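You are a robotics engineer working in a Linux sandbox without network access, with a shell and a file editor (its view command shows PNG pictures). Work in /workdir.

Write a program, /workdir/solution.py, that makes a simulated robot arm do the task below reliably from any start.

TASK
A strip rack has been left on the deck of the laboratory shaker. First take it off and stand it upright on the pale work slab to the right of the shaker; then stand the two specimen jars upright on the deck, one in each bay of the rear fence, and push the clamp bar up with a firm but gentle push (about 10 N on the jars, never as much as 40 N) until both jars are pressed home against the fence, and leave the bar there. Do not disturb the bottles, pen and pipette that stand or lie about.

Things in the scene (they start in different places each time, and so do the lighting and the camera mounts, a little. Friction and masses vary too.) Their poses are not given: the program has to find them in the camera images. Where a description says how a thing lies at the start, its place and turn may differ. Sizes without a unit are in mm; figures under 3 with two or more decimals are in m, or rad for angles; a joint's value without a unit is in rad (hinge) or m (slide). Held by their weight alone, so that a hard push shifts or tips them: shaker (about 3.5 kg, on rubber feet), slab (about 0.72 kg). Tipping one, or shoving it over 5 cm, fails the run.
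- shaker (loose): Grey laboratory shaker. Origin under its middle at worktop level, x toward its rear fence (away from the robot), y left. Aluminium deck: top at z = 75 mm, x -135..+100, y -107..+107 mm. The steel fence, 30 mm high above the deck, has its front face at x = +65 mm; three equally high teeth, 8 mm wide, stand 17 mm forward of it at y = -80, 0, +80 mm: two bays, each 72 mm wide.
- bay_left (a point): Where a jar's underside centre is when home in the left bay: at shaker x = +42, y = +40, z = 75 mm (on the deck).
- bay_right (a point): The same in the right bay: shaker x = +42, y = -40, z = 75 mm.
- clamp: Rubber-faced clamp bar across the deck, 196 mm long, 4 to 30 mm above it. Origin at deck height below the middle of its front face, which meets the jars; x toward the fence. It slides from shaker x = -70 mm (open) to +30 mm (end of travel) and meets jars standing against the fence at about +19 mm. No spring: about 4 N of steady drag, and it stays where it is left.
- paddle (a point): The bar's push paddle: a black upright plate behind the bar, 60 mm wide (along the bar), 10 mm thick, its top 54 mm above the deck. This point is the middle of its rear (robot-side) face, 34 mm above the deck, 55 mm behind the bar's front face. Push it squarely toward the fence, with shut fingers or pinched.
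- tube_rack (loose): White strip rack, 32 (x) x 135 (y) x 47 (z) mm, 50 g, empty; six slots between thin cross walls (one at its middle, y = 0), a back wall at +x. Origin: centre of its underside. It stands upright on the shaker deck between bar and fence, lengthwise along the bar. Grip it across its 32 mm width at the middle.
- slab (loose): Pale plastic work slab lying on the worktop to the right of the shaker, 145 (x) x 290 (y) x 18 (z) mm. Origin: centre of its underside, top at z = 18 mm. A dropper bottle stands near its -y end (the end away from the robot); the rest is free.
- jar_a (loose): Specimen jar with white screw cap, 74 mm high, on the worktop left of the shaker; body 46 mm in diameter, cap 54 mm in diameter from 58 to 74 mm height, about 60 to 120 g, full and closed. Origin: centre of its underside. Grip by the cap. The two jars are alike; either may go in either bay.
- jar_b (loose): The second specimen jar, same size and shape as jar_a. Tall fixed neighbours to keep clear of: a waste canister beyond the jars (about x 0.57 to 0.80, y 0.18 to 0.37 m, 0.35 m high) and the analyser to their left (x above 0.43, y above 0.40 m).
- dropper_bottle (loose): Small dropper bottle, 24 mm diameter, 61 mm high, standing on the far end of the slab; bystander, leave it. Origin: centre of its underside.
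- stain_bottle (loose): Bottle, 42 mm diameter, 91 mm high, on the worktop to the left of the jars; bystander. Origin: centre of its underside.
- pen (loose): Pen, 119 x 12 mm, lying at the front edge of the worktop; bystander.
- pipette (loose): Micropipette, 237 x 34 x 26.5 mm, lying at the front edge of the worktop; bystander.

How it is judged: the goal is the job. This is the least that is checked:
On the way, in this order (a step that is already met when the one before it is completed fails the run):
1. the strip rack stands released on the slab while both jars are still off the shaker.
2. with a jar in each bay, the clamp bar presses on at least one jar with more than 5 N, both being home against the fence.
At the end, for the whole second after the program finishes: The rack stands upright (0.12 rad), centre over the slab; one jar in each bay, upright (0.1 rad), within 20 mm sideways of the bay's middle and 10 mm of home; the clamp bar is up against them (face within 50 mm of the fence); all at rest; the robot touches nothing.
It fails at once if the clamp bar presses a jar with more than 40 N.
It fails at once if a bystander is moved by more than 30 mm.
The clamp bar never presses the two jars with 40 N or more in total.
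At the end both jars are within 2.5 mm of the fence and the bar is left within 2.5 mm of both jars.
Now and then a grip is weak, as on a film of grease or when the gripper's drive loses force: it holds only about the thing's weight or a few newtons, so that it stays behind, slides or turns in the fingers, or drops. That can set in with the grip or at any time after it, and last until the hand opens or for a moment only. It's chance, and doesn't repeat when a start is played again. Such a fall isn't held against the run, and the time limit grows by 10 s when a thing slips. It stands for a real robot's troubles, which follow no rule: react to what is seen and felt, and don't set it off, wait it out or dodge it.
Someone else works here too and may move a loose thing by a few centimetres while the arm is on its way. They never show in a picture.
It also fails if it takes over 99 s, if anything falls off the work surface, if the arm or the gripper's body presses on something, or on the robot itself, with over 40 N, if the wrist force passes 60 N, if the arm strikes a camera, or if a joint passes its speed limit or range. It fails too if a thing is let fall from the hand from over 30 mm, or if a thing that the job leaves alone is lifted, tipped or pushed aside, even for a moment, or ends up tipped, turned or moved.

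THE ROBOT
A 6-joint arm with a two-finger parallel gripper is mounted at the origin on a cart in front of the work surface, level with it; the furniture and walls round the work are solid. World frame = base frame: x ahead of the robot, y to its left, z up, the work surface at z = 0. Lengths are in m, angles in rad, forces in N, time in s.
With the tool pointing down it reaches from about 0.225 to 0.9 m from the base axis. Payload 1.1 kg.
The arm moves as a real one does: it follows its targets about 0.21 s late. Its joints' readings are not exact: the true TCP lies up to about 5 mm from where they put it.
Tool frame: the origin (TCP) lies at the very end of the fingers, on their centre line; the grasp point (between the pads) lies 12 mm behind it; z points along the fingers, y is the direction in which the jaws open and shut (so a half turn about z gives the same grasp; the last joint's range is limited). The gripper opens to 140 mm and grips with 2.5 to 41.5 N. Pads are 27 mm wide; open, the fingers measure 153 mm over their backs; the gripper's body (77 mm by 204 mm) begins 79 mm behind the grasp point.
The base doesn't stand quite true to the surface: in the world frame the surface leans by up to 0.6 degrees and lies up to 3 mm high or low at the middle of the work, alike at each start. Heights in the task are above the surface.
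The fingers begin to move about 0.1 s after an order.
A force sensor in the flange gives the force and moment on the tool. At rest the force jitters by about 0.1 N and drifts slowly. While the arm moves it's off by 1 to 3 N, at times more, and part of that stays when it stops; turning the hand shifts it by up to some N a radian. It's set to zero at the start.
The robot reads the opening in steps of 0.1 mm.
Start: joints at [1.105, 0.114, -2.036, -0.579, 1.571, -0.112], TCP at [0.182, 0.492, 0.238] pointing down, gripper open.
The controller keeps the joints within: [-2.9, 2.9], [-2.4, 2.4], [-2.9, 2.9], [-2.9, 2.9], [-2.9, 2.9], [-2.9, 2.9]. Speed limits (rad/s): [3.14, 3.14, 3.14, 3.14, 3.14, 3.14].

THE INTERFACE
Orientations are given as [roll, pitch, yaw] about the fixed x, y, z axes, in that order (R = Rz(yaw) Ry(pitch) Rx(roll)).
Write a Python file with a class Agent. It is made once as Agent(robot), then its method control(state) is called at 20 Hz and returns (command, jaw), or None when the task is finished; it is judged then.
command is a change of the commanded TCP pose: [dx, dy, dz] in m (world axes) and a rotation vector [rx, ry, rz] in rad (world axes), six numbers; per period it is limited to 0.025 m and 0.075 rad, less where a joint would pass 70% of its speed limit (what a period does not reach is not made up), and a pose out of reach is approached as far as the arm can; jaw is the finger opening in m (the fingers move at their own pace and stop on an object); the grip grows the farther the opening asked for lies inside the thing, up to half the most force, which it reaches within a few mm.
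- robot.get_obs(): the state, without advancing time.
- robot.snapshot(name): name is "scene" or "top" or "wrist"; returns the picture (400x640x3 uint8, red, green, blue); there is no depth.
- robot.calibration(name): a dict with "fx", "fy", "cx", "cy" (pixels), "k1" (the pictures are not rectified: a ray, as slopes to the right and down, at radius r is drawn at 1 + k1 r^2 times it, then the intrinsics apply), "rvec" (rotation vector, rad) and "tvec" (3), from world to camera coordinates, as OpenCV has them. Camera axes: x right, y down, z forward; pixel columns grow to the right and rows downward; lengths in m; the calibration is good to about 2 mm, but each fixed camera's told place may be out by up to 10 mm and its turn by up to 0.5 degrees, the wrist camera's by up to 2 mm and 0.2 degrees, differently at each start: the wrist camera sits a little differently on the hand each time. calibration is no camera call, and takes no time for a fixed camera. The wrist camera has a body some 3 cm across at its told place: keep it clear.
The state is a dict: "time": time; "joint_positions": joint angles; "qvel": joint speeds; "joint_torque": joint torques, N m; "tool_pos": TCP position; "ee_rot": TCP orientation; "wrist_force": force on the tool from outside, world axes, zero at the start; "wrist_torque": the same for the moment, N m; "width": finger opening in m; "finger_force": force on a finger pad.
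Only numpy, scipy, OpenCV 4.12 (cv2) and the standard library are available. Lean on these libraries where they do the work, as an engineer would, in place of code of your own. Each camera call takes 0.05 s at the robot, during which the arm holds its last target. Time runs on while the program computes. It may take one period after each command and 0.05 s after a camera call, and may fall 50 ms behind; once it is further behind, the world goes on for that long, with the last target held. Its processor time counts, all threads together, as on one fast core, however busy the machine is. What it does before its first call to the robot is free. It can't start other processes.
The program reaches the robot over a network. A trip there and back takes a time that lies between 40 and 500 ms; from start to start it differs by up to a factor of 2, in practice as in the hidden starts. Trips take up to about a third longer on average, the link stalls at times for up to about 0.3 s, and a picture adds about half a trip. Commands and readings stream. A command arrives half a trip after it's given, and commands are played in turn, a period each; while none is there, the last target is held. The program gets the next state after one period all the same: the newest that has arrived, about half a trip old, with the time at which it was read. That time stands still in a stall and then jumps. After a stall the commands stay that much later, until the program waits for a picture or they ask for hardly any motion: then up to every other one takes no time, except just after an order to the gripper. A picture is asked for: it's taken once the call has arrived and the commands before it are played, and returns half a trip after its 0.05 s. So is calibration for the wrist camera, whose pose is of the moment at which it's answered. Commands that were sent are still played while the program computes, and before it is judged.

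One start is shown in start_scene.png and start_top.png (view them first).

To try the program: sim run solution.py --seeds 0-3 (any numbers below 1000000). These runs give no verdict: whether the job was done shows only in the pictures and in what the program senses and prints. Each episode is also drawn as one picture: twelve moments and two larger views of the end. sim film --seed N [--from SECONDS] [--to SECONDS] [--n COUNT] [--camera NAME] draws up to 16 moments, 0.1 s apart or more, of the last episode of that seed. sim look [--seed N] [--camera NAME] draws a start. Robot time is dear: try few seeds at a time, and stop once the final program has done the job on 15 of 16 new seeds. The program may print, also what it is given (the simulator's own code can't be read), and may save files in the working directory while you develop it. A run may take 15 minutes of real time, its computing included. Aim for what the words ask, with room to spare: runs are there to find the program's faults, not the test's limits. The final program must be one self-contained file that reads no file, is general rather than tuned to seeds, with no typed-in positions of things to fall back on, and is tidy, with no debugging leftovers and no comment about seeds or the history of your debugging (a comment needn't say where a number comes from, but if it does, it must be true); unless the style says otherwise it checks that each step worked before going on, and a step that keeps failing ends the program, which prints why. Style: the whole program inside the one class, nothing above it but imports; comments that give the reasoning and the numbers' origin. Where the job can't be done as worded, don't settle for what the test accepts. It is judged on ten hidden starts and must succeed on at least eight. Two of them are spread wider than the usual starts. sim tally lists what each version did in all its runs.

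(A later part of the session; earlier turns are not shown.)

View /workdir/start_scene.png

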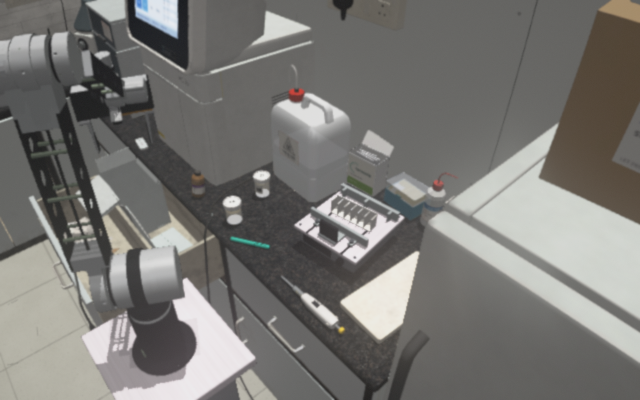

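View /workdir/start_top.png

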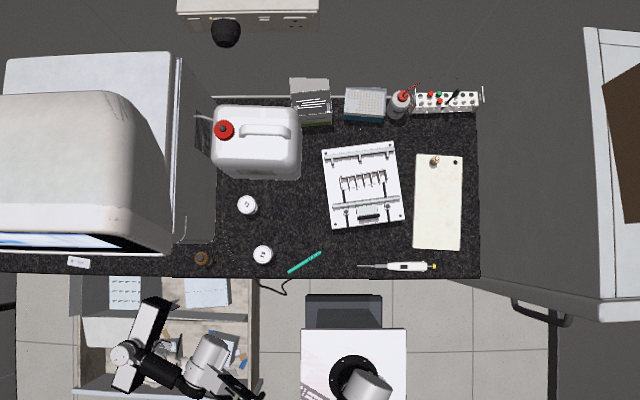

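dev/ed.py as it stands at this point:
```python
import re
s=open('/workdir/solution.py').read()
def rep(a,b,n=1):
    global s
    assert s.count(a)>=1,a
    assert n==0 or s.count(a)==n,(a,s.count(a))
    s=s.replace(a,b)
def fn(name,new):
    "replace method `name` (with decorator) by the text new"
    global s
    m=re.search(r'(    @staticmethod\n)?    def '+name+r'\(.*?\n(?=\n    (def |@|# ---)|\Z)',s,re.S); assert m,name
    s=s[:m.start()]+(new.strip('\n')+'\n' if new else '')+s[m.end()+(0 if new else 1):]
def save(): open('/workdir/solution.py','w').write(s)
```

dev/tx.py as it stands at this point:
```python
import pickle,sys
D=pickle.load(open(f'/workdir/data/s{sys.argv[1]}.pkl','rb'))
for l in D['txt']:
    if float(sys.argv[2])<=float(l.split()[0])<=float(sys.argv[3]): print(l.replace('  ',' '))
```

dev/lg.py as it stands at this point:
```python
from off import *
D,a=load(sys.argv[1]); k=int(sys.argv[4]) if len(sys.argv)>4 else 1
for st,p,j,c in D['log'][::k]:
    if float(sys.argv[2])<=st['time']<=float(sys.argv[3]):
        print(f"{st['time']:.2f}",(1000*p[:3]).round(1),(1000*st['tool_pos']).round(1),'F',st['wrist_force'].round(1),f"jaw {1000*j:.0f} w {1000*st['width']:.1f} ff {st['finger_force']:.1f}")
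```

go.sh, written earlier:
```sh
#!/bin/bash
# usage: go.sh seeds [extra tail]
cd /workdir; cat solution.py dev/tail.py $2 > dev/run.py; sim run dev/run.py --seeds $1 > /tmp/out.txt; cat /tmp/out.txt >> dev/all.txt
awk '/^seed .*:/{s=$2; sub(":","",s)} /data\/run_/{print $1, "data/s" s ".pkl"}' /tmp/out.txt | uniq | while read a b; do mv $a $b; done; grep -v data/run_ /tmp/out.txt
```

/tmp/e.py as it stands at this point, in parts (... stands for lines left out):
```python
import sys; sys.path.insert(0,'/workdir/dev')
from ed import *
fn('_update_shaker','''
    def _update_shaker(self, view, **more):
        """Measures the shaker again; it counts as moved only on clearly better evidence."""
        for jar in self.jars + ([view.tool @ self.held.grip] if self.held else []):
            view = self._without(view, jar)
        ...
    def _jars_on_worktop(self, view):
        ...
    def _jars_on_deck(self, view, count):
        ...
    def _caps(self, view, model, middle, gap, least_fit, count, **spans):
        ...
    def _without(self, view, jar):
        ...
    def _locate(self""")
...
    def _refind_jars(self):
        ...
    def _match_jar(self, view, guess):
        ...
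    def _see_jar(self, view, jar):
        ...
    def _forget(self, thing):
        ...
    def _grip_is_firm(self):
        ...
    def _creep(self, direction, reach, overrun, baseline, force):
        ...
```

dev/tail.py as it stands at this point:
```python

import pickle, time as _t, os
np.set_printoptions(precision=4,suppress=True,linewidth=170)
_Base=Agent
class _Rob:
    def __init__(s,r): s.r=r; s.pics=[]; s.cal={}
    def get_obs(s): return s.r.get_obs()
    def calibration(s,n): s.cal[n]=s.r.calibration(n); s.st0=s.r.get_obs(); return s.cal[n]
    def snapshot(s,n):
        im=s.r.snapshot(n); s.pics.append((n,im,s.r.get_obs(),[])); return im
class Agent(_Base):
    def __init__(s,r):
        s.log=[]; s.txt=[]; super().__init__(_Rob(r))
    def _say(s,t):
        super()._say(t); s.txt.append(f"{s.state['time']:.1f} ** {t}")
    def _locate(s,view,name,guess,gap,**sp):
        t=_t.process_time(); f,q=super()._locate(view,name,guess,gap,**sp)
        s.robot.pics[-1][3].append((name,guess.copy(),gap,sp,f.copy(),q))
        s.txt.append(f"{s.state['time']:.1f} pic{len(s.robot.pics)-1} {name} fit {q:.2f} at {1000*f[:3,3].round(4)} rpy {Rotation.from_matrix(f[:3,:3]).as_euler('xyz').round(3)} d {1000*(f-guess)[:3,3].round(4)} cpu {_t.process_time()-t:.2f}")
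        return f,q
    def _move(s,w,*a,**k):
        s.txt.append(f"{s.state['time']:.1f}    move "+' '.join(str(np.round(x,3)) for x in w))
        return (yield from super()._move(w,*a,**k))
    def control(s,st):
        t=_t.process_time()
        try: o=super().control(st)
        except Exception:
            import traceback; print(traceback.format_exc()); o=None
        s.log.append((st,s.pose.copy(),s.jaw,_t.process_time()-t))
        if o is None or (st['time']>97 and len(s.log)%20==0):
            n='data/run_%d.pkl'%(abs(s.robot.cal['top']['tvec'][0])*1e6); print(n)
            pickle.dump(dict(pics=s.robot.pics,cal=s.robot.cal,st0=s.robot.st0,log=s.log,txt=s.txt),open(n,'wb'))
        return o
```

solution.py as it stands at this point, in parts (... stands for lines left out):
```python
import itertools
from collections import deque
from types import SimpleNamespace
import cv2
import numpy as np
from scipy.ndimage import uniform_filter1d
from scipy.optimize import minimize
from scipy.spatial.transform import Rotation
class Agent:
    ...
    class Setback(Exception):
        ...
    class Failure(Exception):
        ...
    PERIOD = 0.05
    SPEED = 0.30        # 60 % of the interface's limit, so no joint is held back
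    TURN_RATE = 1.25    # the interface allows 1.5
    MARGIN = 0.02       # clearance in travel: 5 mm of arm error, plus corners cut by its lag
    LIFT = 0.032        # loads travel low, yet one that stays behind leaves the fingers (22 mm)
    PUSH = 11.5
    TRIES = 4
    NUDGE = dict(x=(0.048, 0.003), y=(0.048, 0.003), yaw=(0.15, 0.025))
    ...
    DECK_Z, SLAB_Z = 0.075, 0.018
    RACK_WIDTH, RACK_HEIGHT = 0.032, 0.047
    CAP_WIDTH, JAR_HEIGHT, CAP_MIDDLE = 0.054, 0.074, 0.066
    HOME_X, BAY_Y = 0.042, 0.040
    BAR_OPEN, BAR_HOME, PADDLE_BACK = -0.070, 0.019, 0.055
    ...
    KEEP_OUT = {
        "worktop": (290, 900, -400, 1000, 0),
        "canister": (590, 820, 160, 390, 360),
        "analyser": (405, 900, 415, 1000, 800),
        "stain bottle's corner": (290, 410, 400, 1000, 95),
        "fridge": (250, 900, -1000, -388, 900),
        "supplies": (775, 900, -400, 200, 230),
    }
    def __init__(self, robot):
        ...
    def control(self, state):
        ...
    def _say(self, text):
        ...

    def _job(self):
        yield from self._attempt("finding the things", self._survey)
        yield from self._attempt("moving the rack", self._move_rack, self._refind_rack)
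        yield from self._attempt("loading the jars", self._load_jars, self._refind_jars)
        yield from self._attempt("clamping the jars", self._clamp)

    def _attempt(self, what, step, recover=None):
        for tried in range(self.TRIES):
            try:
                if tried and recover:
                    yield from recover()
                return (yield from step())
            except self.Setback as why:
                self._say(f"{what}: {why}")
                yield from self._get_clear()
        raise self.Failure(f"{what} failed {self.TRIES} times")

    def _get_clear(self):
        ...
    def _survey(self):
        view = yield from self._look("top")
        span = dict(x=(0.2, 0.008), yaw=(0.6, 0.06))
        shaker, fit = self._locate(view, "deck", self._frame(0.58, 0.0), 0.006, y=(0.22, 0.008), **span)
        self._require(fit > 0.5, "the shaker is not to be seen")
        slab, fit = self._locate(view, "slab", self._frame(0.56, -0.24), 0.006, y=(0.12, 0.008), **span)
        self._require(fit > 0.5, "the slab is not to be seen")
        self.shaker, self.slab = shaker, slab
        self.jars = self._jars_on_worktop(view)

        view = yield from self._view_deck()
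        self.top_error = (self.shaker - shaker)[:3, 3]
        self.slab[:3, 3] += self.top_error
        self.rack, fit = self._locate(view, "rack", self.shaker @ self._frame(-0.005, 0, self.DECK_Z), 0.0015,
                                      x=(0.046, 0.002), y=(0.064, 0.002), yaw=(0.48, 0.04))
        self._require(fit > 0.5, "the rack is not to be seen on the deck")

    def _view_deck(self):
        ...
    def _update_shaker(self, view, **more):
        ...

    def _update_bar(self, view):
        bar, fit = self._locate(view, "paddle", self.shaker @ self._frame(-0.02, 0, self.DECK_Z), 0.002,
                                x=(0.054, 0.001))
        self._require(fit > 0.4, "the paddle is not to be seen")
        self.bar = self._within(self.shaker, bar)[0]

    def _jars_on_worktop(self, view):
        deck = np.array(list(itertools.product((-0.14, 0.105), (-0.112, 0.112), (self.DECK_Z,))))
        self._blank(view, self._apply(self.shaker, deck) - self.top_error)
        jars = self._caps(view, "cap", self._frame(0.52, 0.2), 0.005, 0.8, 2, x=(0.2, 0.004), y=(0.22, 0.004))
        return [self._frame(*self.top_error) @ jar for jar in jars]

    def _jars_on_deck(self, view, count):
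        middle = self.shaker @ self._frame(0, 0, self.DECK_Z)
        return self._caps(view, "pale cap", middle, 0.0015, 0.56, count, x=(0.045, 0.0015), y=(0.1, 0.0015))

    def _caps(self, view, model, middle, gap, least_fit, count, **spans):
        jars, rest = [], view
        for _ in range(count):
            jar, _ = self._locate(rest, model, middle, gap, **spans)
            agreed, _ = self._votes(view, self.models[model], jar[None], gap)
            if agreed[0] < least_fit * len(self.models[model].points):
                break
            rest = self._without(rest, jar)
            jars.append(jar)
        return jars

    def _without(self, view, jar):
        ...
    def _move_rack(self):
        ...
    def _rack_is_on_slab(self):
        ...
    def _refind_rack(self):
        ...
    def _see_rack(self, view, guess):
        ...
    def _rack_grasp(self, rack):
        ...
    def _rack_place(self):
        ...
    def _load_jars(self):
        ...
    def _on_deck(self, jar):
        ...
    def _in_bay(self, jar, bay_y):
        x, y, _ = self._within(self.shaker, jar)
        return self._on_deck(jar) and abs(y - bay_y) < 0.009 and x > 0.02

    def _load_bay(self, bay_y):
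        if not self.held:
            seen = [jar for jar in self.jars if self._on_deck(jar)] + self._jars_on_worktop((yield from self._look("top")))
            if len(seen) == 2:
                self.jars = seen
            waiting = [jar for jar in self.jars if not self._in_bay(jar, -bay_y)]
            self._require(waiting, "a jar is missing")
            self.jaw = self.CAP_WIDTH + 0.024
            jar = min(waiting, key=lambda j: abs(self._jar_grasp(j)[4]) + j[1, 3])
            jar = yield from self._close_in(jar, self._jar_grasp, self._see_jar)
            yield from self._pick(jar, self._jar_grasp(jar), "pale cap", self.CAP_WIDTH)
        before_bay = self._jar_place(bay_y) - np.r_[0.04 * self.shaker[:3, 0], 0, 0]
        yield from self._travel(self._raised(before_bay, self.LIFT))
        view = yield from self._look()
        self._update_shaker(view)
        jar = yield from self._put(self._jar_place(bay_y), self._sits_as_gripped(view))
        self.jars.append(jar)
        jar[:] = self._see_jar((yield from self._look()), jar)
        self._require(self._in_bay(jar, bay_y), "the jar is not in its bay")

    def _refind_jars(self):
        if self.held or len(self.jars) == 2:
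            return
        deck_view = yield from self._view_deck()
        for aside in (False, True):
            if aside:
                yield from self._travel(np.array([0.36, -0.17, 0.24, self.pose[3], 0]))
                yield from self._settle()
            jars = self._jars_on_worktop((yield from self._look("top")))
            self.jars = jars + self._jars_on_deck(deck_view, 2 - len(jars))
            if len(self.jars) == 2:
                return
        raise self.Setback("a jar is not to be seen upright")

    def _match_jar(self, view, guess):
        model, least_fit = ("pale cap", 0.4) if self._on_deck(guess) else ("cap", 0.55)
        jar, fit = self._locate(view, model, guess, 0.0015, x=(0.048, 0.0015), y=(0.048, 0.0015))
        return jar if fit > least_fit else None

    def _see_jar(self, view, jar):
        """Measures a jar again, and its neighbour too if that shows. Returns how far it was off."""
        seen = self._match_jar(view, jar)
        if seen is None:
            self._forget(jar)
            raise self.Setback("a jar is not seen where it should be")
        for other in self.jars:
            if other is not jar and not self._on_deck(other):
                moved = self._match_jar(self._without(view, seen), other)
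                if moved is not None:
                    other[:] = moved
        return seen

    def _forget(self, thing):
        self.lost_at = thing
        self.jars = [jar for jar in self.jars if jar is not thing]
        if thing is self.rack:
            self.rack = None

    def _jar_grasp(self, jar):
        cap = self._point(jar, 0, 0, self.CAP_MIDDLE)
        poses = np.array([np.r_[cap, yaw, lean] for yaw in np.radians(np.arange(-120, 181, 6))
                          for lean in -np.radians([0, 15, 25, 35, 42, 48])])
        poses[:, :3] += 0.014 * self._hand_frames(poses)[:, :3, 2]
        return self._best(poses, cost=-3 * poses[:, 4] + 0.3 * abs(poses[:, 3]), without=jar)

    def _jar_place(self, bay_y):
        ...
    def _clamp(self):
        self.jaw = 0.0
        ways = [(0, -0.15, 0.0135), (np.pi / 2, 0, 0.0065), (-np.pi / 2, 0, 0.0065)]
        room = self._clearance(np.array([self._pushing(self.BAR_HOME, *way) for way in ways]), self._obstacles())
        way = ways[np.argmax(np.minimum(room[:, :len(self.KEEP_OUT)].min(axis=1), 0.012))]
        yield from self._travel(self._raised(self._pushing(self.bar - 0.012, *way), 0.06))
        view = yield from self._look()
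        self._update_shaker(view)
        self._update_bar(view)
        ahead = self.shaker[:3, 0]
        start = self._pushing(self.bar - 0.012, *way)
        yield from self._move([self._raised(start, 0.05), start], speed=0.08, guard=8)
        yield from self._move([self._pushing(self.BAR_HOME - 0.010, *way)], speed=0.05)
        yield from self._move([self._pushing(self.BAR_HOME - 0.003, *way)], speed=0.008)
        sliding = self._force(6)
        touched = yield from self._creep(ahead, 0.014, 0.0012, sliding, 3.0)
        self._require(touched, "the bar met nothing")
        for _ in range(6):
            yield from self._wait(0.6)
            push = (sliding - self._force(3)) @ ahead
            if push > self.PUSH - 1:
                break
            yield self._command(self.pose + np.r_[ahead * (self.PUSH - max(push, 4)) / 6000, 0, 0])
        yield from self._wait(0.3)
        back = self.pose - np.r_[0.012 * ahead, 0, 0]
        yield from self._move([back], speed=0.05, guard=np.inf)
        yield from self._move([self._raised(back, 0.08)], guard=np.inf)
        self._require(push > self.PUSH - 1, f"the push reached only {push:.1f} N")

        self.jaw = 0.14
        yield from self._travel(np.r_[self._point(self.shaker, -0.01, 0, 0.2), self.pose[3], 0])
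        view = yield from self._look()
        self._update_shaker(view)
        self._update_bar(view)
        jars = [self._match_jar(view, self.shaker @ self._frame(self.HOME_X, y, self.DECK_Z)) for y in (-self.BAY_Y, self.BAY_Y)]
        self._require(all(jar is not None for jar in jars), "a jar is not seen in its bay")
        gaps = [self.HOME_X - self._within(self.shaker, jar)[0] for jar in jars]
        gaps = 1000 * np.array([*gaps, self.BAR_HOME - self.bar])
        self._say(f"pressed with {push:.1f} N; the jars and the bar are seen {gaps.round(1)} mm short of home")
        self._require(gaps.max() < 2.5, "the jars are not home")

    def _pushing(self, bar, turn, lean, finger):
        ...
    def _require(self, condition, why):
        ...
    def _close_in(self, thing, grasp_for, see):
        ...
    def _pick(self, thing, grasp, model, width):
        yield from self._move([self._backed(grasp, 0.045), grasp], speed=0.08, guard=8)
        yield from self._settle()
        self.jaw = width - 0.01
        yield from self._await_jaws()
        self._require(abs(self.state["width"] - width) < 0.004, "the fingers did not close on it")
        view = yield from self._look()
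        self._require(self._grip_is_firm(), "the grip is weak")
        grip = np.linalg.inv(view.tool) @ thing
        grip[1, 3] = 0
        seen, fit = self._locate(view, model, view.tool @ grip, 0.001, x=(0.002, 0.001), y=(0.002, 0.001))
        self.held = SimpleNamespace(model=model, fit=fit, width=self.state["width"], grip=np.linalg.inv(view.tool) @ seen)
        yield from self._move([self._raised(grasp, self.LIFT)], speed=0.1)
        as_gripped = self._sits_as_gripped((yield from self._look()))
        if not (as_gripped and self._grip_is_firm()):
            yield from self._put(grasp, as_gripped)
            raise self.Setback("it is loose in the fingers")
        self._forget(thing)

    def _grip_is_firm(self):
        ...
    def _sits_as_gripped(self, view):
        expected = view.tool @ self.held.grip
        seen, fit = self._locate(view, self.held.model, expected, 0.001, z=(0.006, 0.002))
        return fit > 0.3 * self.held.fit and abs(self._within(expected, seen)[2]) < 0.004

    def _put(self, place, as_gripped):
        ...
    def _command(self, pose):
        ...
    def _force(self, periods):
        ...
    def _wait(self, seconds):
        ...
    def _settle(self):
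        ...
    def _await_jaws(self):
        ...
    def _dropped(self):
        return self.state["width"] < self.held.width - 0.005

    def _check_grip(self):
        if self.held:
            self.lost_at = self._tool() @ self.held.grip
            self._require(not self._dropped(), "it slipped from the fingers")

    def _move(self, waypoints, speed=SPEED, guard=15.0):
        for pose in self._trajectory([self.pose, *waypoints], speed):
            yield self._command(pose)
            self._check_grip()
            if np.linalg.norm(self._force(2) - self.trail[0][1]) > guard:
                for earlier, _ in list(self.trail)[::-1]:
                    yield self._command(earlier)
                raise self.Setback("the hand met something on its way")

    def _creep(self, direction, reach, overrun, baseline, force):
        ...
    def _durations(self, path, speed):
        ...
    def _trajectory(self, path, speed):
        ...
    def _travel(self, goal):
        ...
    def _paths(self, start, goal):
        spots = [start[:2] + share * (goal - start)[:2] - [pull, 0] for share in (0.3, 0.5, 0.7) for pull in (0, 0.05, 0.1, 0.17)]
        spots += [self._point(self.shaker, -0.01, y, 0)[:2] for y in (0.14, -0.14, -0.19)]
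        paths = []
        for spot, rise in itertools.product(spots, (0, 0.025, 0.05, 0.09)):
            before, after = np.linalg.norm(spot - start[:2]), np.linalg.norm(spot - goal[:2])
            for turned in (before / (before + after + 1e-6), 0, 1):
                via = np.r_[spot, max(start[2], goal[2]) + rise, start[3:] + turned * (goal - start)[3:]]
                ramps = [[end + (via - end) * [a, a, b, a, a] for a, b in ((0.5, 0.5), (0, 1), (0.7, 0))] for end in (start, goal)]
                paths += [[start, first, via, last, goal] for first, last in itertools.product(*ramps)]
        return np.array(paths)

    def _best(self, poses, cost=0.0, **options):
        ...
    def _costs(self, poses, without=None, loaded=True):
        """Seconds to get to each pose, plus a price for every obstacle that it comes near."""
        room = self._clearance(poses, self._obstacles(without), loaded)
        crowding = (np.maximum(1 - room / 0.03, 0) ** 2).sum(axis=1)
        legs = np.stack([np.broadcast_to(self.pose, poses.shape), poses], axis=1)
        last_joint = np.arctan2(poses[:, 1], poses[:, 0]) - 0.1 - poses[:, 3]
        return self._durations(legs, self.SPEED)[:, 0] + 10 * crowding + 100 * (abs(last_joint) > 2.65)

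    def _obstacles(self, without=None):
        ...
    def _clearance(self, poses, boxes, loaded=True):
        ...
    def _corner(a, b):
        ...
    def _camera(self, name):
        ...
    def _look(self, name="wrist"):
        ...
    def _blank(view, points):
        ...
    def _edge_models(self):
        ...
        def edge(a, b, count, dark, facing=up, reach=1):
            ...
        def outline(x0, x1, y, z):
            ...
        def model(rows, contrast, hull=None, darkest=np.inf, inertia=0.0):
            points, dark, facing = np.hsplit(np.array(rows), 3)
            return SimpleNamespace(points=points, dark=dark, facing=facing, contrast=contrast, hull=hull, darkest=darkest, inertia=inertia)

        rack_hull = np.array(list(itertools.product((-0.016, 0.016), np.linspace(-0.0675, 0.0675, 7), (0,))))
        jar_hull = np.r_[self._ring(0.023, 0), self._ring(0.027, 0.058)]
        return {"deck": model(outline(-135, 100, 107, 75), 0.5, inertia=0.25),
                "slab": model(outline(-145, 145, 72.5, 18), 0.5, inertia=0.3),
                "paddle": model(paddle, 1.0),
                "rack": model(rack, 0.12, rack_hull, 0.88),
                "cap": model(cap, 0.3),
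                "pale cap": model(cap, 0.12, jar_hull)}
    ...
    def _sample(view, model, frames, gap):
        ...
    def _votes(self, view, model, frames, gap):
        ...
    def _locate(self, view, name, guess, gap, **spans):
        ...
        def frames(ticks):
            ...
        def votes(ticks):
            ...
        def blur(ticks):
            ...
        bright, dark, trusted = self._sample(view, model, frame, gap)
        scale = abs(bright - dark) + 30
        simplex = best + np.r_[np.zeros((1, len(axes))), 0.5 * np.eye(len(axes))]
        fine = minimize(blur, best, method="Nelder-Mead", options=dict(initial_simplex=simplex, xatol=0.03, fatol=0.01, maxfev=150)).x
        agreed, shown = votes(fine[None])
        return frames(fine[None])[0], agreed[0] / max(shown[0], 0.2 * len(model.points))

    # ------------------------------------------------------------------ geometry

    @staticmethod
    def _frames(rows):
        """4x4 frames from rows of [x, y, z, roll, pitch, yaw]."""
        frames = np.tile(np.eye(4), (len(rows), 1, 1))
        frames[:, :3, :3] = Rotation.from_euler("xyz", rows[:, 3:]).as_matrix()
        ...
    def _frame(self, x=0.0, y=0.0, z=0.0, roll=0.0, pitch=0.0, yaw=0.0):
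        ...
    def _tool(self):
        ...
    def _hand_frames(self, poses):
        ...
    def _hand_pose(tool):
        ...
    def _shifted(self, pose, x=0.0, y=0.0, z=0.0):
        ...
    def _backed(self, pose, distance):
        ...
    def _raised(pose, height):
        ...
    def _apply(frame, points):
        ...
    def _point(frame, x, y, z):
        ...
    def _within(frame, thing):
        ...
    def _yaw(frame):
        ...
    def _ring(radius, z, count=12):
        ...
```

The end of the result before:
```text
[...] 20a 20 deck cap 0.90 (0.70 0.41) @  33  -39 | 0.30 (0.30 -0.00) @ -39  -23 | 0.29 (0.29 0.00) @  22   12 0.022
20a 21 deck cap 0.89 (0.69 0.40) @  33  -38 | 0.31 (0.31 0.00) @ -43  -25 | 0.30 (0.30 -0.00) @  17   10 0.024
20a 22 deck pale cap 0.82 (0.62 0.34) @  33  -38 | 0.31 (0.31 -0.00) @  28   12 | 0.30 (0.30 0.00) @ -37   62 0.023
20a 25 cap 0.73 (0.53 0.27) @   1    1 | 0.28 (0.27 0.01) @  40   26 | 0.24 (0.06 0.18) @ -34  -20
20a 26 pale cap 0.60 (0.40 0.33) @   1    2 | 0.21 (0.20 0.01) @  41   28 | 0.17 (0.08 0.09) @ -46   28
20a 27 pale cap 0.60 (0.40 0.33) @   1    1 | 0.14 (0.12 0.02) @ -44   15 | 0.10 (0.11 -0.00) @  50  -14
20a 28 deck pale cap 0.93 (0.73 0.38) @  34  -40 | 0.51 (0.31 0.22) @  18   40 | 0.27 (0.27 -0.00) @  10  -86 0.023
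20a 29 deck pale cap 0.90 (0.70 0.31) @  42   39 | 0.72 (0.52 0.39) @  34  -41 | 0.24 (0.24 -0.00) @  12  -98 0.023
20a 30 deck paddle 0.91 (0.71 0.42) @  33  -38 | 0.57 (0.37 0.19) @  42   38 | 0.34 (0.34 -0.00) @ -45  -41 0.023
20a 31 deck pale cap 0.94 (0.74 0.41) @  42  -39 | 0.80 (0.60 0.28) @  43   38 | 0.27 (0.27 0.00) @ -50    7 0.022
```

```bash
cd /workdir; cat > /tmp/e.py <<'E'
import sys; sys.path.insert(0,'/workdir/dev')
from ed import *
fn('_jars_on_worktop','''
    def _jars_on_worktop(self, view):
        """The caps that the top camera sees as white discs on the dark worktop."""
        deck = np.array(list(itertools.product((-0.14, 0.105), (-0.112, 0.112), (self.DECK_Z,))))
        self._blank(view, self._apply(self.shaker, deck) - self.top_error)
        jars, rest, model = [], view, self.models["jar"]
        for _ in range(2):
            jar, _ = self._locate(rest, "jar", self._frame(0.52, 0.2), 0.005, x=(0.2, 0.004), y=(0.22, 0.004))
            agreed, _ = self._votes(view, model, jar[None], 0.005)
            if agreed[0] < 0.8 * len(model.points):
                break
            rest = self._without(rest, jar)
            jars.append(self._frame(*self.top_error) @ jar)
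        return jars
''')
fn('_jars_on_deck','''
    def _jars_on_deck(self, view, count):
        jars = []
        for _ in range(count):
            jar, fit = self._locate_cap(view, self.shaker @ self._frame(0, 0, self.DECK_Z), 0.05, 0.1)
            if fit > self.CAP_FIT:
                view = self._without(view, jar)
                jars.append(jar)
        return jars
''')
fn('_caps',''); fn('_match_jar','')
fn('_see_jar','''
    def _see_jar(self, view, jar):
        """Measures a jar again, and its neighbour on the worktop too if that shows."""
        seen, fit = self._locate_cap(view, jar, 0.05, 0.05)
        if fit < self.CAP_FIT:
            self._forget(jar)
            raise self.Setback("a jar is not seen where it should be")
        for other in self.jars:
            if other is not jar and not self._on_deck(other):
                moved, fit = self._locate_cap(self._without(view, seen), other, 0.05, 0.05)
                if fit > self.CAP_FIT:
                    other[:] = moved
        return seen
''')
rep("    TRIES = 4\n","    TRIES = 5\n    CAP_FIT = 0.45\n")
rep('"pale cap", self.CAP_WIDTH','"jar", self.CAP_WIDTH')
rep('''"cap": model(cap, 0.3),
                "pale cap": model(cap, 0.12, jar_hull)}''','''"jar": model(cap, 0.3, jar_hull)}''')
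rep("""        jars = [self._match_jar(view, self.shaker @ self._frame(self.HOME_X, y, self.DECK_Z)) for y in (-self.BAY_Y, self.BAY_Y)]
        self._require(all(jar is not None for jar in jars), "a jar is not seen in its bay")
""","""        jars = self._jars_on_deck(view, 2)
        self._require(len(jars) == 2, "a jar is not seen in its bay")
""")
rep("""        seen, fit = self._locate(view, model, view.tool @ grip, 0.001, x=(0.002, 0.001), y=(0.002, 0.001))
""","""        if model == "jar":
            seen, fit = self._locate_cap(view, view.tool @ grip, 0.006, 0.006)
        else:
            seen, fit = self._locate(view, model, view.tool @ grip, 0.001, x=(0.002, 0.001), y=(0.002, 0.001))
""")
rep("""        expected = view.tool @ self.held.grip
""","""        expected = view.tool @ self.held.grip
        if self.held.model == "jar":    # seen aslant, a slide of 4 mm shifts the cap by 2 mm
            seen, fit = self._locate_cap(view, expected, 0.012, 0.012)
            return fit > 0.6 * self.held.fit and np.linalg.norm(self._within(expected, seen)) < 0.002
""")
rep("""    # ------------------------------------------------------------------ geometry""",'''    def _locate_cap(self, view, guess, reach_x, reach_y):
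        """Finds an upright jar in a close view. Returns its frame and the match's score.

        Against the white deck a cap may be lighter or darker, as the shadows fall. What always
        shows is edges concentric with it (its rim, and a groove that the pictures put at a
        radius of 21.3 mm) and the thin strokes of the number on its otherwise bare top.
        """
        step, border = 0.0005, 56
        x, y = np.meshgrid(*[step * np.arange(-n, n + 1) for n in np.round(np.array([reach_x, reach_y]) / step) + border])
        plane = np.dstack([x, y, np.full_like(x, self.JAR_HEIGHT)]).astype(np.float32)
        pixels = cv2.perspectiveTransform(plane, view.projection @ guess)
        top = np.log1p(cv2.remap(view.grey, pixels, None, cv2.INTER_LINEAR, borderValue=np.nan))
        dy, dx = np.nan_to_num(np.gradient(cv2.GaussianBlur(top, (3, 3), 0.8)))
        edges = (dx + 1j * dy) ** 2 / (dx ** 2 + dy ** 2 + 0.006 ** 2)      # squaring drops the sign
        ink = cv2.morphologyEx(np.nan_to_num(top), cv2.MORPH_BLACKHAT, np.ones((7, 7), np.uint8)) > 0.12

        v, u = np.mgrid[-border:border + 1, -border:border + 1]
        mm = 1000 * step * np.hypot(u, v)
        rings, radial = (abs(mm - 21.3) < 1.3) | (abs(mm - 26.4) < 0.9), np.exp(2j * np.arctan2(v, u))
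        inner = np.s_[border:-border, border:-border]

        def mean(image, region, weights=1):
            return cv2.filter2D(image.astype(np.float32), -1, (weights * region / region.sum()).astype(np.float32))[inner]

        score = mean(edges.real, rings, radial.real) + mean(edges.imag, rings, radial.imag)
        score += np.minimum(mean(ink, mm < 9) - mean(ink, abs(mm - 16) < 3), 0.2)
        best = score.argmax()
        return guess @ self._frame(x[inner].flat[best], y[inner].flat[best]), score.flat[best]

    # ------------------------------------------------------------------ geometry''')
rep("""        yield from self._move([self._backed(grasp, 0.045), grasp], speed=0.08, guard=8)
        yield from self._settle()
""","""        top = thing[2, 3] + (self.JAR_HEIGHT if model == "jar" else self.RACK_HEIGHT)
        overlap = (top - grasp[2] + 0.0135 * abs(np.sin(grasp[4]))) / np.cos(grasp[4])
        free = self.state["wrist_force"]
        yield from self._move([self._backed(grasp, 0.05), self._backed(grasp, overlap - 0.005)], speed=0.1)
        yield from self._settle()
        self._require((self._force(2) - free)[2] < 6, "a finger landed on something")
        yield from self._move([grasp], speed=0.08)
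        yield from self._settle()
""")
rep("def _attempt(self, what, step, recover=None):\n        for tried in range(self.TRIES):","def _attempt(self, what, step, recover=None, tries=TRIES):\n        for tried in range(tries):")
rep("failed {self.TRIES} times","failed {tries} times"); rep("self._clamp)","self._clamp, tries=2)")
rep("< 0.009 and x > 0.02","< 0.012 and x > 0.02"); rep("1 - room / 0.03","1 - room / 0.025"); rep("cost=-3 * poses","cost=-5 * poses")
save()
t=open('/workdir/dev/tail.py').read()
t=t.replace("    def _move(","""    def _locate_cap(s,view,guess,*r):
        f,q=super()._locate_cap(view,guess,*r); s.robot.pics[-1][3].append(('jar',guess.copy(),0,r,f.copy(),q))
        s.txt.append(f"{s.state['time']:.1f} pic{len(s.robot.pics)-1} CAP{1000*r[0]:.0f} fit {q:.2f} at {1000*f[:3,3].round(4)} d {1000*(f-guess)[:3,3].round(4)}")
        return f,q
    def _move(""").replace("if o is None or (","if o is None or np.linalg.norm(st['wrist_force'])>33 or (st['time']>1 and len(s.log)%100==0) or (").replace("; print(n)","\n            if not hasattr(s,'told'): s.told=print(n)")
open('/workdir/dev/tail.py','w').write(t)
E
python3 /tmp/e.py; python3 -c "import solution"; grep -n '"cap"\|pale\|_match_jar\|_caps' solution.py; time dev/go.sh 5,8,13,2
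```

```text
seed 5: ran (56.21 s, 2.29 s of it while the program computed)
  peaks (forces smoothed over 0.04 s; joint_speed as a share of its limit): {'wrist_N': 20.64, 'joint_speed': 0.64}
  printed:
    [ 15.8 s] the rack stands on the slab
    [ 29.6 s] a jar stands in the right bay
    [ 43.3 s] a jar stands in the left bay
    [ 54.7 s] pressed with 11.1 N; the jars and the bar are seen [-1.  -1.  -0.8] mm short of home
    [ 54.7 s] job done
seed 8: ran (65.71 s, 2.98 s of it while the program computed)
  peaks (forces smoothed over 0.04 s; joint_speed as a share of its limit): {'wrist_N': 19.8, 'joint_speed': 0.44}; upsets: ['jar_a was moved 16 mm at 19.4 s']
  printed:
    [ 17.2 s] the rack stands on the slab
    [ 33.5 s] a jar stands in the right bay
    [ 50.7 s] a jar stands in the left bay
    [ 64.2 s] pressed with 11.3 N; the jars and the bar are seen [-1.5 -1.5 -2. ] mm short of home
    [ 64.2 s] job done
seed 13: ran (65.27 s, 2.23 s of it while the program computed)
  peaks (forces smoothed over 0.04 s; joint_speed as a share of its limit): {'wrist_N': 18.85, 'joint_speed': 0.52}; upsets: ['jar_a was moved 32 mm at 19.2 s']
  printed:
    [ 17.3 s] the rack stands on the slab
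    [ 37.5 s] a jar stands in the right bay
    [ 51.4 s] a jar stands in the left bay
    [ 63.8 s] pressed with 10.9 N; the jars and the bar are seen [ 0.   0.5 -0.6] mm short of home
    [ 63.8 s] job done
seed 2: ran (74.21 s, 2.64 s of it while the program computed)
  peaks (forces smoothed over 0.04 s; joint_speed as a share of its limit): {'wrist_N': 20.35, 'joint_speed': 0.32}; upsets: ['jar_a was moved 19 mm at 24.2 s']
  printed:
    [  9.0 s] moving the rack: the grip is weak
    [ 22.2 s] the rack stands on the slab
    [ 30.0 s] loading the jars: the grip is weak
    [ 44.9 s] a jar stands in the right bay
    [ 59.7 s] a jar stands in the left bay
    [ 72.7 s] pressed with 11.2 N; the jars and the bar are seen [-1.  -1.  -1.3] mm short of home
    [ 72.7 s] job done
seed 2 drawn, picture: /workdir/pics/film_18_2.png
seed 5 drawn, picture: /workdir/pics/film_18_5.png
seed 8 drawn, picture: /workdir/pics/film_18_8.png
seed 13 drawn, picture: /workdir/pics/film_18_13.png
4 run

real	1m21.789s
user	0m0.039s
sys	0m0.015s
```

```bash
cd /workdir; cat > dev/au.py <<'E'
# audit: grip force events, force jumps, planning time
import pickle,sys,numpy as np
for s in sys.argv[1:]:
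    D=pickle.load(open(f'/workdir/data/s{s}.pkl','rb')); L=D['log']
    t=np.array([l[0]['time'] for l in L]);F=np.array([l[0]['wrist_force'] for l in L]);ff=np.array([l[0]['finger_force'] for l in L]);w=np.array([l[0]['width'] for l in L]);j=np.array([l[2] for l in L])
    def runs(m):
        e=np.flatnonzero(np.diff(np.r_[0,m,0])); return zip(e[::2],e[1::2])
    d=np.r_[np.zeros(8),np.linalg.norm(F[8:]-F[:-8],axis=1)]
    print(s,'jumps',[f'{t[a]:.1f}:{d[a:b].max():.0f}' for a,b in runs(np.convolve(d>5.5,np.ones(15),'same')>0)],
      'weak',[f'{t[a]:.1f}-{t[b-1]:.1f}:{ff[a:b].mean():.1f}' for a,b in runs((ff>.2)&(ff<15)&(w>.02)) if b-a>1],
      'cpu',[f'{l[0]["time"]:.0f}:{l[3]:.1f}' for l in L if l[3]>.45])
E
python3 dev/au.py 2 5 8 13 1a 13a 20a; python3 dev/tx.py 13 20 38;python3 dev/tx.py 8 33 66; python3 dev/lg.py 8 54 63 5
```

View /workdir/pics/film_18_5.png

```text
2 jumps ['19.8:13', '42.5:7', '57.4:8', '63.2:6', '68.2:7', '70.2:21'] weak ['9.1-9.5:2.6', '30.0-30.5:2.1'] cpu []
5 jumps ['13.4:13', '27.4:8', '41.1:8', '46.4:7', '50.4:7', '52.3:22'] weak [] cpu []
8 jumps ['14.8:14', '31.0:9', '48.3:9', '55.0:7', '59.6:7', '61.7:21'] weak [] cpu ['41:1.0']
13 jumps ['14.9:11', '35.1:9', '49.0:8', '55.1:6', '59.4:6', '61.3:20'] weak [] cpu []
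1a jumps ['13.7:14', '28.4:8', '44.9:9', '48.1:6', '51.0:6', '56.3:7', '58.4:20'] weak [] cpu []
13a jumps ['14.3:12', '40.2:9', '54.6:10'] weak ['23.3-23.7:5.6'] cpu []
20a jumps ['65.0:9', '71.5:7', '75.4:9', '78.7:22'] weak ['20.9-21.5:2.8', '30.8-41.3:12.7'] cpu []
21.1 pic8 CAP50 fit 0.71 at [435.5 327.5 -2.6] d [ 2.5 -4.5 0. ]
21.1 pic8 CAP50 fit 0.49 at [511.6 230.9 -2.6] d [-19. -23.5  0. ]
21.1  move [ 0.435 0.327 0.099 -1.361 -0.  ] [ 0.435 0.327 0.066 -1.361 -0.  ]
22.6  move [ 0.435 0.327 0.049 -1.361 -0.  ]
24.5 pic9 CAP6 fit 0.43 at [437.5 323.5 -2.6] d [ 2. -4. 0.]
24.5  move [ 0.435 0.327 0.081 -1.361 0.  ]
25.9 pic10 CAP12 fit 0.44 at [436.4 323.1 29. ] d [-1. 0. 0.]
25.9  move [ 0.4  0.26  0.131 -1.153 -0.  ] [ 0.365 0.192 0.181 -0.945 -0.  ] [ 0.535 -0.123 0.181 0.035 -0.  ] [ 0.535 -0.123 0.156 0.035 -0.  ]
29.3 pic11 deck fit 0.94 at [541.9 -82.3 -2.6] rpy [0.  0.  0.084] d [ 1. -1.3 0. ] cpu 0.01
29.3 pic11 deck fit 0.94 at [541.9 -82.4 -2.6] rpy [0.  0.  0.085] d [ 1. -1.4 0. ] cpu 0.04
29.3 pic11 CAP12 fit 0.47 at [ 535. -123.3 104.9] d [-4.5 -2.3 -0. ]
29.3  move [ 0.576 -0.121 0.156 0.035 -0.  ] [ 0.576 -0.121 0.156 0.035 -0.  ]
36.0  move [ 0.576 -0.121 0.194 0.035 -0.  ]
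37.5 pic12 CAP50 fit 0.77 at [ 576. -122.6  72.4] d [-4.1 -3.3 0. ]
37.5 pic12 CAP50 fit 0.11 at [477.6 186.9 -2.6] d [-34. -44.  0.]
37.5 ** a jar stands in the right bay
37.7 pic13 jar fit 1.00 at [525.4 234.2  0. ] rpy [0. 0. 0.] d [ 5.4 34.2 0. ] cpu 0.03
37.7 pic13 jar fit 0.53 at [689.9 409.8  0. ] rpy [0. 0. 0.] d [169.9 209.8  0. ] cpu 0.03
37.7  move [ 0.564 -0.068 0.194 0.017 -0.131] [ 0.553 -0.016 0.194 0.  -0.262] [ 0.527 0.106 0.151 0.  -0.262] [ 0.501 0.228 0.108 0.  -0.262]
33.5 pic13 CAP50 fit 0.83 at [608.6  0.7 72.6] d [ 0. -0.5 0. ]
33.5 pic13 CAP50 fit 0.00 at [291.4 226.6 -2.4] d [-50. -50.  0.]
33.5 ** a jar stands in the right bay
33.7 pic14 jar fit 1.00 at [343.1 275.2  0. ] rpy [0. 0. 0.] d [-176.9  75.2  0. ] cpu 0.03
33.7 pic14 jar fit 0.53 at [685.8 395.5  0. ] rpy [0. 0. 0.] d [165.8 195.5  0. ] cpu 0.04
33.7  move [0.543 0.042 0.192 0.  0.  ] [0.478 0.083 0.192 0.  0.  ] [0.41 0.18 0.151 0.  0.  ] [ 0.341 0.276 0.11  0.  -0.  ]
36.3 pic15 CAP50 fit 0.85 at [342.2 277.4 -2.4] d [1. 1. 0.]
36.3  move [ 0.342 0.277 0.1  0.  -0.  ] [ 0.342 0.277 0.067 0.  -0.  ]
37.6  move [ 0.342 0.277 0.05  0.  -0.  ]
39.4 pic16 CAP6 fit 0.55 at [342.7 278.6 -2.4] d [0.5 1. 0. ]
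39.4  move [0.342 0.277 0.082 0.  0.  ]
40.9 pic17 CAP12 fit 0.55 at [342.8 278.3 29.4] d [0. 0. 0.]
40.9  move [0.342 0.277 0.246 0.  0.  ] [ 0.575 -0.103 0.246 -0.994 0.  ] [ 0.559 0.077 0.246 -1.396 0.  ] [ 0.559 0.077 0.156 -1.396 0.  ]
46.0 pic18 deck fit 0.67 at [570.6 36.  -2.4] rpy [0.  0.  0.12] d [ 1.4 -0.9 0. ] cpu 0.01
46.0 pic18 deck fit 0.67 at [570.8 36.1 -2.4] rpy [0.  0.  0.118] d [ 1.6 -0.8 0. ] cpu 0.05
46.0 pic18 CAP12 fit 0.52 at [559.9 76.1 105.1] d [0. 0. 0.]
46.0  move [ 0.599 0.08  0.156 -1.396 0.  ] [ 0.599 0.08  0.129 -1.396 0.  ]
49.2  move [ 0.599 0.08  0.191 -1.396 0.  ]
50.7 pic19 CAP50 fit 0.80 at [600.9 81.  72.6] d [0.3 1.1 0. ]
50.7 ** a jar stands in the left bay
50.7  move [ 0.575 0.071 0.191 -1.396 0.  ] [ 0.55  0.062 0.191 -1.396 0.  ] [ 0.492 0.041 0.178 -0.638 -0.075] [ 0.435 0.02  0.165 0.12 -0.15 ]
53.5 pic20 deck fit 1.00 at [570.6 37.9 -2.4] rpy [0.  0.  0.117] d [-0.  1.9 0. ] cpu 0.01
53.5 pic20 deck fit 1.00 at [570.6 37.9 -2.4] rpy [0.  0.  0.117] d [-0.  1.9 0. ] cpu 0.04
53.5 pic20 paddle fit 0.95 at [513.9 31.3 72.6] rpy [0.  0.  0.117] d [-36.8 -4.3  0. ] cpu 0.01
53.5  move [ 0.434 0.022 0.155 0.117 -0.15 ] [ 0.434 0.022 0.105 0.117 -0.15 ]
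54.6  move [ 0.511 0.031 0.105 0.117 -0.15 ]
56.4  move [ 0.518 0.032 0.105 0.117 -0.15 ]
61.6  move [ 0.513 0.031 0.105 0.117 -0.15 ]
62.2  move [ 0.513 0.031 0.185 0.117 -0.15 ]
62.8  move [ 0.53  0.033 0.191 0.117 -0.075] [0.546 0.035 0.198 0.117 0.  ] [0.561 0.037 0.198 0.117 0.  ] [0.561 0.037 0.198 0.117 0.  ]
64.2 pic21 deck fit 0.98 at [569.4 36.9 -2.4] rpy [0.  0.  0.117] d [-1.2 -1.  0. ] cpu 0.01
64.2 pic21 deck fit 0.98 at [569.4 36.9 -2.4] rpy [0.  0.  0.117] d [-1.2 -1.  0. ] cpu 0.04
64.2 pic21 paddle fit 0.95 at [590.3 39.4 72.6] rpy [0.  0.  0.117] d [40.8 4.8 0. ] cpu 0.00
64.2 pic21 CAP50 fit 0.76 at [608.  81.2 72.6] d [38.6 44.3 0. ]
64.2 pic21 CAP50 fit 0.72 at [617.3  1.8 72.6] d [ 47.9 -35.2  0. ]
64.2 ** pressed with 11.3 N; the jars and the bar are seen [-1.5 -1.5 -2. ] mm short of home
64.2 ** job done
54.04 [434.   21.9 128.9] [434.7  20.1 157.1] F [-3.1  6.4 -0.7] jaw 0 w 0.4 ff 0.0
54.29 [434.   21.9 110.5] [434.   21.5 139.2] F [-2.8  6.6 -0.9] jaw 0 w 0.4 ff 0.0
54.55 [434.   21.9 104.6] [433.8  21.7 118.9] F [-3.6  6.4 -1.7] jaw 0 w 0.4 ff 0.0
54.79 [439.3  22.5 104.6] [433.7  21.8 106.9] F [-2.9  6.9 -1.3] jaw 0 w 0.4 ff 0.0
55.05 [451.3  24.  104.6] [435.2  22.3 104.4] F [-3.2  6.7 -1. ] jaw 0 w 0.4 ff 0.0
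55.30 [463.8  25.4 104.6] [445.3  23.2 104.6] F [-3.7  7.2 -0.8] jaw 0 w 0.4 ff 0.0
55.53 [476.2  26.9 104.6] [456.   24.4 104.3] F [-7.8  6.2  2.3] jaw 0 w 0.4 ff 2.2
55.78 [488.6  28.3 104.6] [468.7  25.8 104.3] F [-7.3  5.8  2.6] jaw 0 w 0.4 ff 2.2
56.04 [501.   29.8 104.6] [481.6  27.3 104.3] F [-7.   5.1  3.3] jaw 0 w 0.4 ff 2.2
56.29 [510.2  30.9 104.6] [494.   28.7 104.3] F [-7.5  4.3  2.1] jaw 0 w 0.4 ff 2.2
56.38 [511.7  31.  104.6] [498.1  29.2 104.3] F [-7.7  4.2  2.5] jaw 0 w 0.4 ff 2.2
56.80 [513.1  31.2 104.6] [510.   30.5 104.3] F [-6.5  3.1  1.2] jaw 0 w 0.4 ff 2.0
57.04 [515.1  31.4 104.6] [511.5  30.8 104.3] F [-6.6  2.9  1.1] jaw 0 w 0.4 ff 2.0
57.30 [517.1  31.7 104.6] [513.2  30.9 104.3] F [-6.9  3.1  1. ] jaw 0 w 0.4 ff 2.0
57.52 [518.3  31.8 104.6] [514.9  31.1 104.3] F [-6.7  2.6  1. ] jaw 0 w 0.4 ff 2.0
57.79 [518.8  31.9 104.6] [516.9  31.3 104.3] F [-7.4  2.8  1.5] jaw 0 w 0.4 ff 2.1
58.04 [519.5  31.9 104.6] [518.1  31.5 104.3] F [-7.4  2.6  1.2] jaw 0 w 0.4 ff 2.1
58.30 [520.1  32.  104.6] [518.8  31.6 104.3] F [-7.   2.7  0.9] jaw 0 w 0.4 ff 2.1
58.54 [520.8  32.1 104.6] [519.4  31.6 104.3] F [-7.4  2.9  1.3] jaw 0 w 0.4 ff 2.1
58.77 [521.4  32.2 104.6] [520.   31.7 104.3] F [-6.9  2.8  1.3] jaw 0 w 0.4 ff 2.1
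59.02 [522.   32.2 104.6] [520.7  31.8 104.3] F [-6.7  3.   1. ] jaw 0 w 0.4 ff 2.1
59.29 [522.7  32.3 104.6] [521.4  31.8 104.3] F [-6.7  3.   1.2] jaw 0 w 0.4 ff 2.1
59.54 [523.3  32.4 104.6] [522.   31.9 104.3] F [-7.   3.1  1.2] jaw 0 w 0.4 ff 2.1
59.77 [524.   32.5 104.6] [522.5  31.9 104.3] F [-8.4  2.7  3. ] jaw 0 w 0.4 ff 2.8
60.05 [524.4  32.5 104.6] [522.7  32.  104.2] F [-11.8   2.3   5.8] jaw 0 w 0.4 ff 4.5
60.17 [524.4  32.5 104.6] [522.8  32.  104.1] F [-13.5   2.    7.3] jaw 0 w 0.4 ff 5.3
60.54 [524.4  32.5 104.6] [522.9  32.  104.1] F [-15.6   1.8   9.3] jaw 0 w 0.4 ff 6.4
60.79 [524.8  32.6 104.6] [522.9  32.  104.1] F [-15.5   1.8   9.3] jaw 0 w 0.4 ff 6.4
61.03 [524.8  32.6 104.6] [523.   32.  104.1] F [-17.7   1.9  11.4] jaw 0 w 0.4 ff 7.4
61.27 [524.8  32.6 104.6] [523.   32.  104.1] F [-18.2   1.9  11.4] jaw 0 w 0.4 ff 7.6
61.53 [524.8  32.6 104.6] [523.   32.  104.1] F [-18.    2.   11.4] jaw 0 w 0.4 ff 7.6
61.78 [521.3  32.2 104.6] [523.   32.  104.1] F [-18.    1.9  11.6] jaw 0 w 0.4 ff 7.6
62.04 [513.8  31.3 104.6] [522.9  32.  104.1] F [-13.2   1.9   8.3] jaw 0 w 0.4 ff 5.2
62.29 [512.9  31.2 117.4] [518.3  33.2 104.1] F [-2.7  7.1 -1.3] jaw 0 w 0.4 ff 0.0
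62.54 [512.9  31.2 168.8] [513.5  32.1 106.9] F [-2.1  6.5 -1.5] jaw 0 w 0.4 ff 0.0
62.78 [514.9  31.4 185.3] [512.2  31.6 137.1] F [-3.   5.9 -2.6] jaw 140 w 0.4 ff 0.0
```

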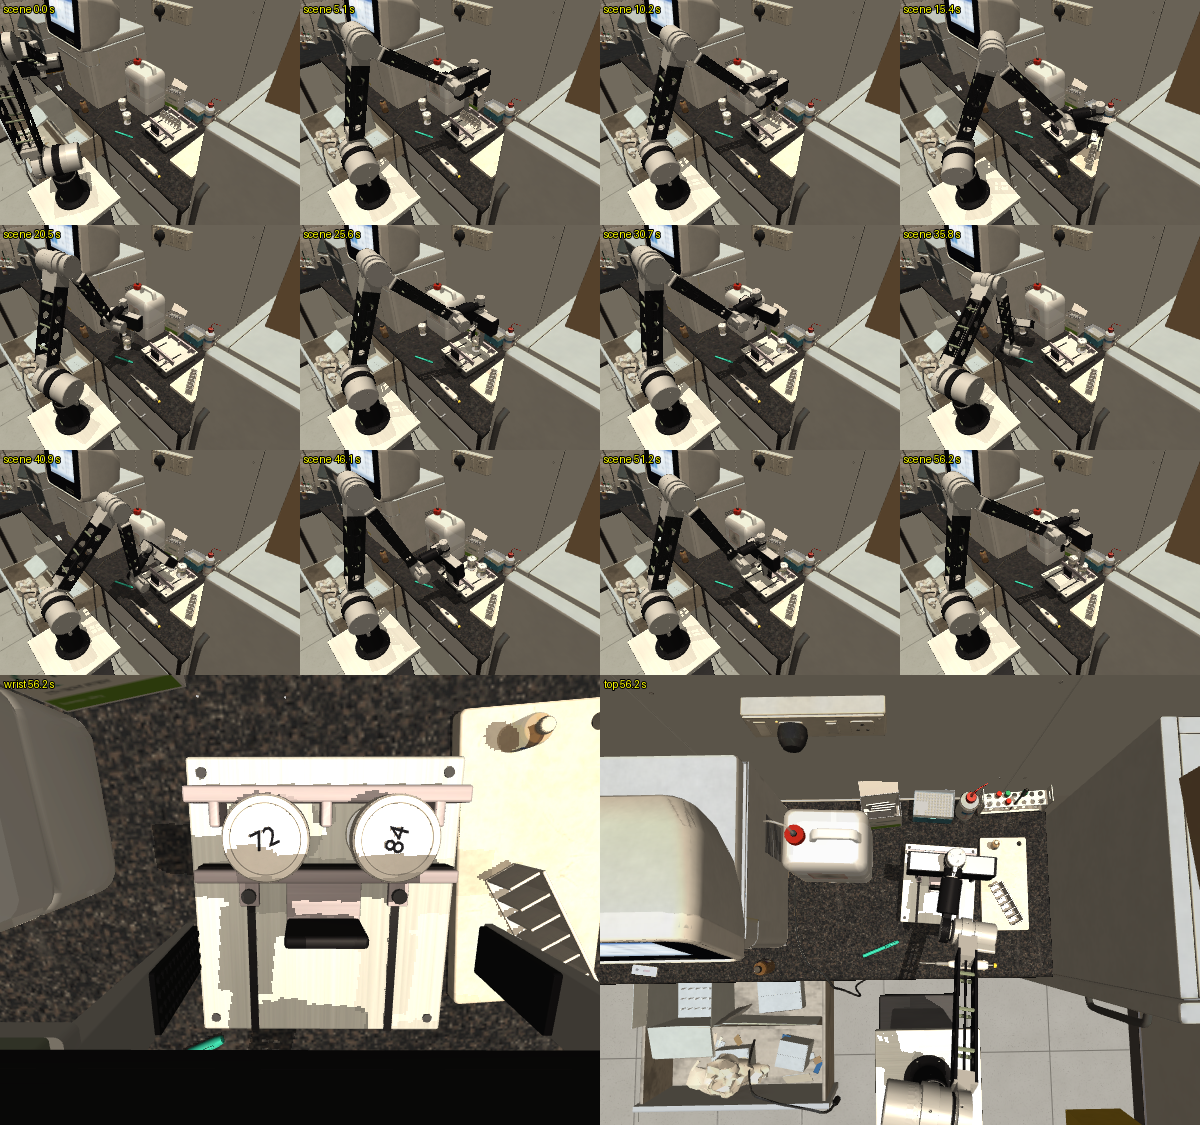

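```bash
cd /workdir; cat > /tmp/e.py <<'E'
import sys; sys.path.insert(0,'/workdir/dev')
from ed import *
rep("view.tool @ grip, 0.006, 0.006)","view.tool @ grip, 0.002, 0.002)")
rep("""            seen, fit = self._locate_cap(view, expected, 0.012, 0.012)
            return fit > 0.6 * self.held.fit and np.linalg.norm(self._within(expected, seen)) < 0.002
""","""            fit, rival_fit = (self._locate_cap(view, expected, reach, reach)[1] for reach in (0.001, 0.012))
            return fit > 0.6 * self.held.fit and fit > 0.85 * rival_fit
""")
rep("""        spots += [self._point(self.shaker, -0.01, y, 0)[:2] for y in (0.14, -0.14, -0.19)]
""","""        spots += [end[:2] - [0.1, side] for end in (start, goal) for side in (0, 0.04)]
        spots += [self._point(self.shaker, -0.01, y, 0)[:2] for y in (0.14, -0.14, -0.19)]
""")
rep("""        ways = [(0, -0.15, 0.0135), (np.pi / 2, 0, 0.0065), (-np.pi / 2, 0, 0.0065)]
        room = self._clearance(np.array([self._pushing(self.BAR_HOME, *way) for way in ways]), self._obstacles())
        way = ways[np.argmax(np.minimum(room[:, :len(self.KEEP_OUT)].min(axis=1), 0.012))]
""","""        turns = sorted((0, np.pi / 2, -np.pi / 2), key=lambda t: abs(self._yaw(self.shaker) + t - self.pose[3]))
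        room = self._clearance(np.array([self._pushing(0.06, turn) for turn in turns]), self._obstacles())
        turn = turns[np.argmax(np.minimum(room[:, :len(self.KEEP_OUT)].min(axis=1), self.MARGIN))]
""")
rep("*way)","turn)",0)
fn('_pushing','''
    def _pushing(self, bar, turn):
        finger = 0.0065 if turn else 0.0135
        tip = self._point(self.shaker, bar - self.PADDLE_BACK - finger, 0, self.DECK_Z + 0.030)
        return np.r_[tip, self._yaw(self.shaker) + turn, 0]
''')
save()
E
python3 /tmp/e.py; python3 -c "import solution"
cat > dev/drop.py <<'E'

_Logged=Agent
class Agent(_Logged):
    """test only: lets go of a load in transit, to exercise the recovery"""
    PLAN=__PLAN__
    n=0; fire=None
    def _travel(s,goal):
        if s.held:
            s.n+=1
            if s.n in s.PLAN: s.fire=len(s.log)+int(s.PLAN[s.n]/.05)
        return (yield from super()._travel(goal))
    def control(s,st):
        o=super().control(st)
        if o and s.fire and 0<=len(s.log)-s.fire<6:
            if len(s.log)==s.fire: print('test drop at',round(st['time'],1),s.pose)
            return o[0],o[1]+.014
        return o
E
cat > dev/gd.sh <<'E'
#!/bin/bash
sed "s/__PLAN__/$2/" /workdir/dev/drop.py > /tmp/drop.py; /workdir/dev/go.sh $1 /tmp/drop.py
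E
chmod +x dev/gd.sh; dev/gd.sh 3 "{1:0.25,2:0.4}"; dev/gd.sh 4 "{2:1.5,4:0.9}"; dev/gd.sh 7 "{1:0.8}"
```

```text
seed 3: ran (29.51 s, 3.23 s of it while the program computed)
  peaks (forces smoothed over 0.04 s; joint_speed as a share of its limit): {'wrist_N': 1.07, 'joint_speed': 0.29}; upsets: ['jar_a was moved 25 mm at 2.1 s']
  printed:
    test drop at 10.2 [ 0.5694 -0.0998  0.1297  1.468   0.    ]
    [ 10.8 s] moving the rack: it slipped from the fingers
    test drop at 19.6 [ 0.5515 -0.1803  0.1282  1.5569 -0.0001]
    [ 20.3 s] moving the rack: it slipped from the fingers
    [ 22.4 s] moving the rack: the rack is not to be seen upright
    [ 24.7 s] moving the rack: the rack is not to be seen upright
    [ 27.0 s] moving the rack: the rack is not to be seen upright
    [ 28.1 s] giving up: moving the rack failed 5 times
seed 3 drawn, picture: /workdir/pics/film_19_3.png
1 run
seed 4: ran (73.03 s, 3.67 s of it while the program computed)
  peaks (forces smoothed over 0.04 s; joint_speed as a share of its limit): {'wrist_N': 12.37, 'joint_speed': 0.47}
  printed:
    [ 16.6 s] the rack stands on the slab
    test drop at 26.1 [ 0.5581 -0.0797  0.165   0.0698  0.    ]
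    [ 26.8 s] loading the jars: it slipped from the fingers
    [ 46.4 s] a jar stands in the right bay
    test drop at 55.0 [ 0.4472  0.1138  0.1365 -1.5708 -0.    ]
    [ 55.6 s] loading the jars: it slipped from the fingers
    [ 60.5 s] loading the jars: a jar is not to be seen upright
    [ 65.5 s] loading the jars: a jar is not to be seen upright
    [ 70.7 s] loading the jars: a jar is not to be seen upright
    [ 71.5 s] giving up: loading the jars failed 5 times
seed 4 drawn, picture: /workdir/pics/film_20_4.png
1 run
seed 7: ran (16.94 s, 3.45 s of it while the program computed)
  peaks (forces smoothed over 0.04 s; joint_speed as a share of its limit): {'wrist_N': 1.14, 'joint_speed': 0.34}
  printed:
    [  3.9 s] finding the things: the rack is not to be seen on the deck
    [  6.5 s] finding the things: the rack is not to be seen on the deck
    [  9.2 s] finding the things: the rack is not to be seen on the deck
    [ 11.9 s] finding the things: the rack is not to be seen on the deck
    [ 14.6 s] finding the things: the rack is not to be seen on the deck
    [ 15.5 s] giving up: finding the things failed 5 times
seed 7 drawn, picture: /workdir/pics/film_21_7.png
1 run
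```

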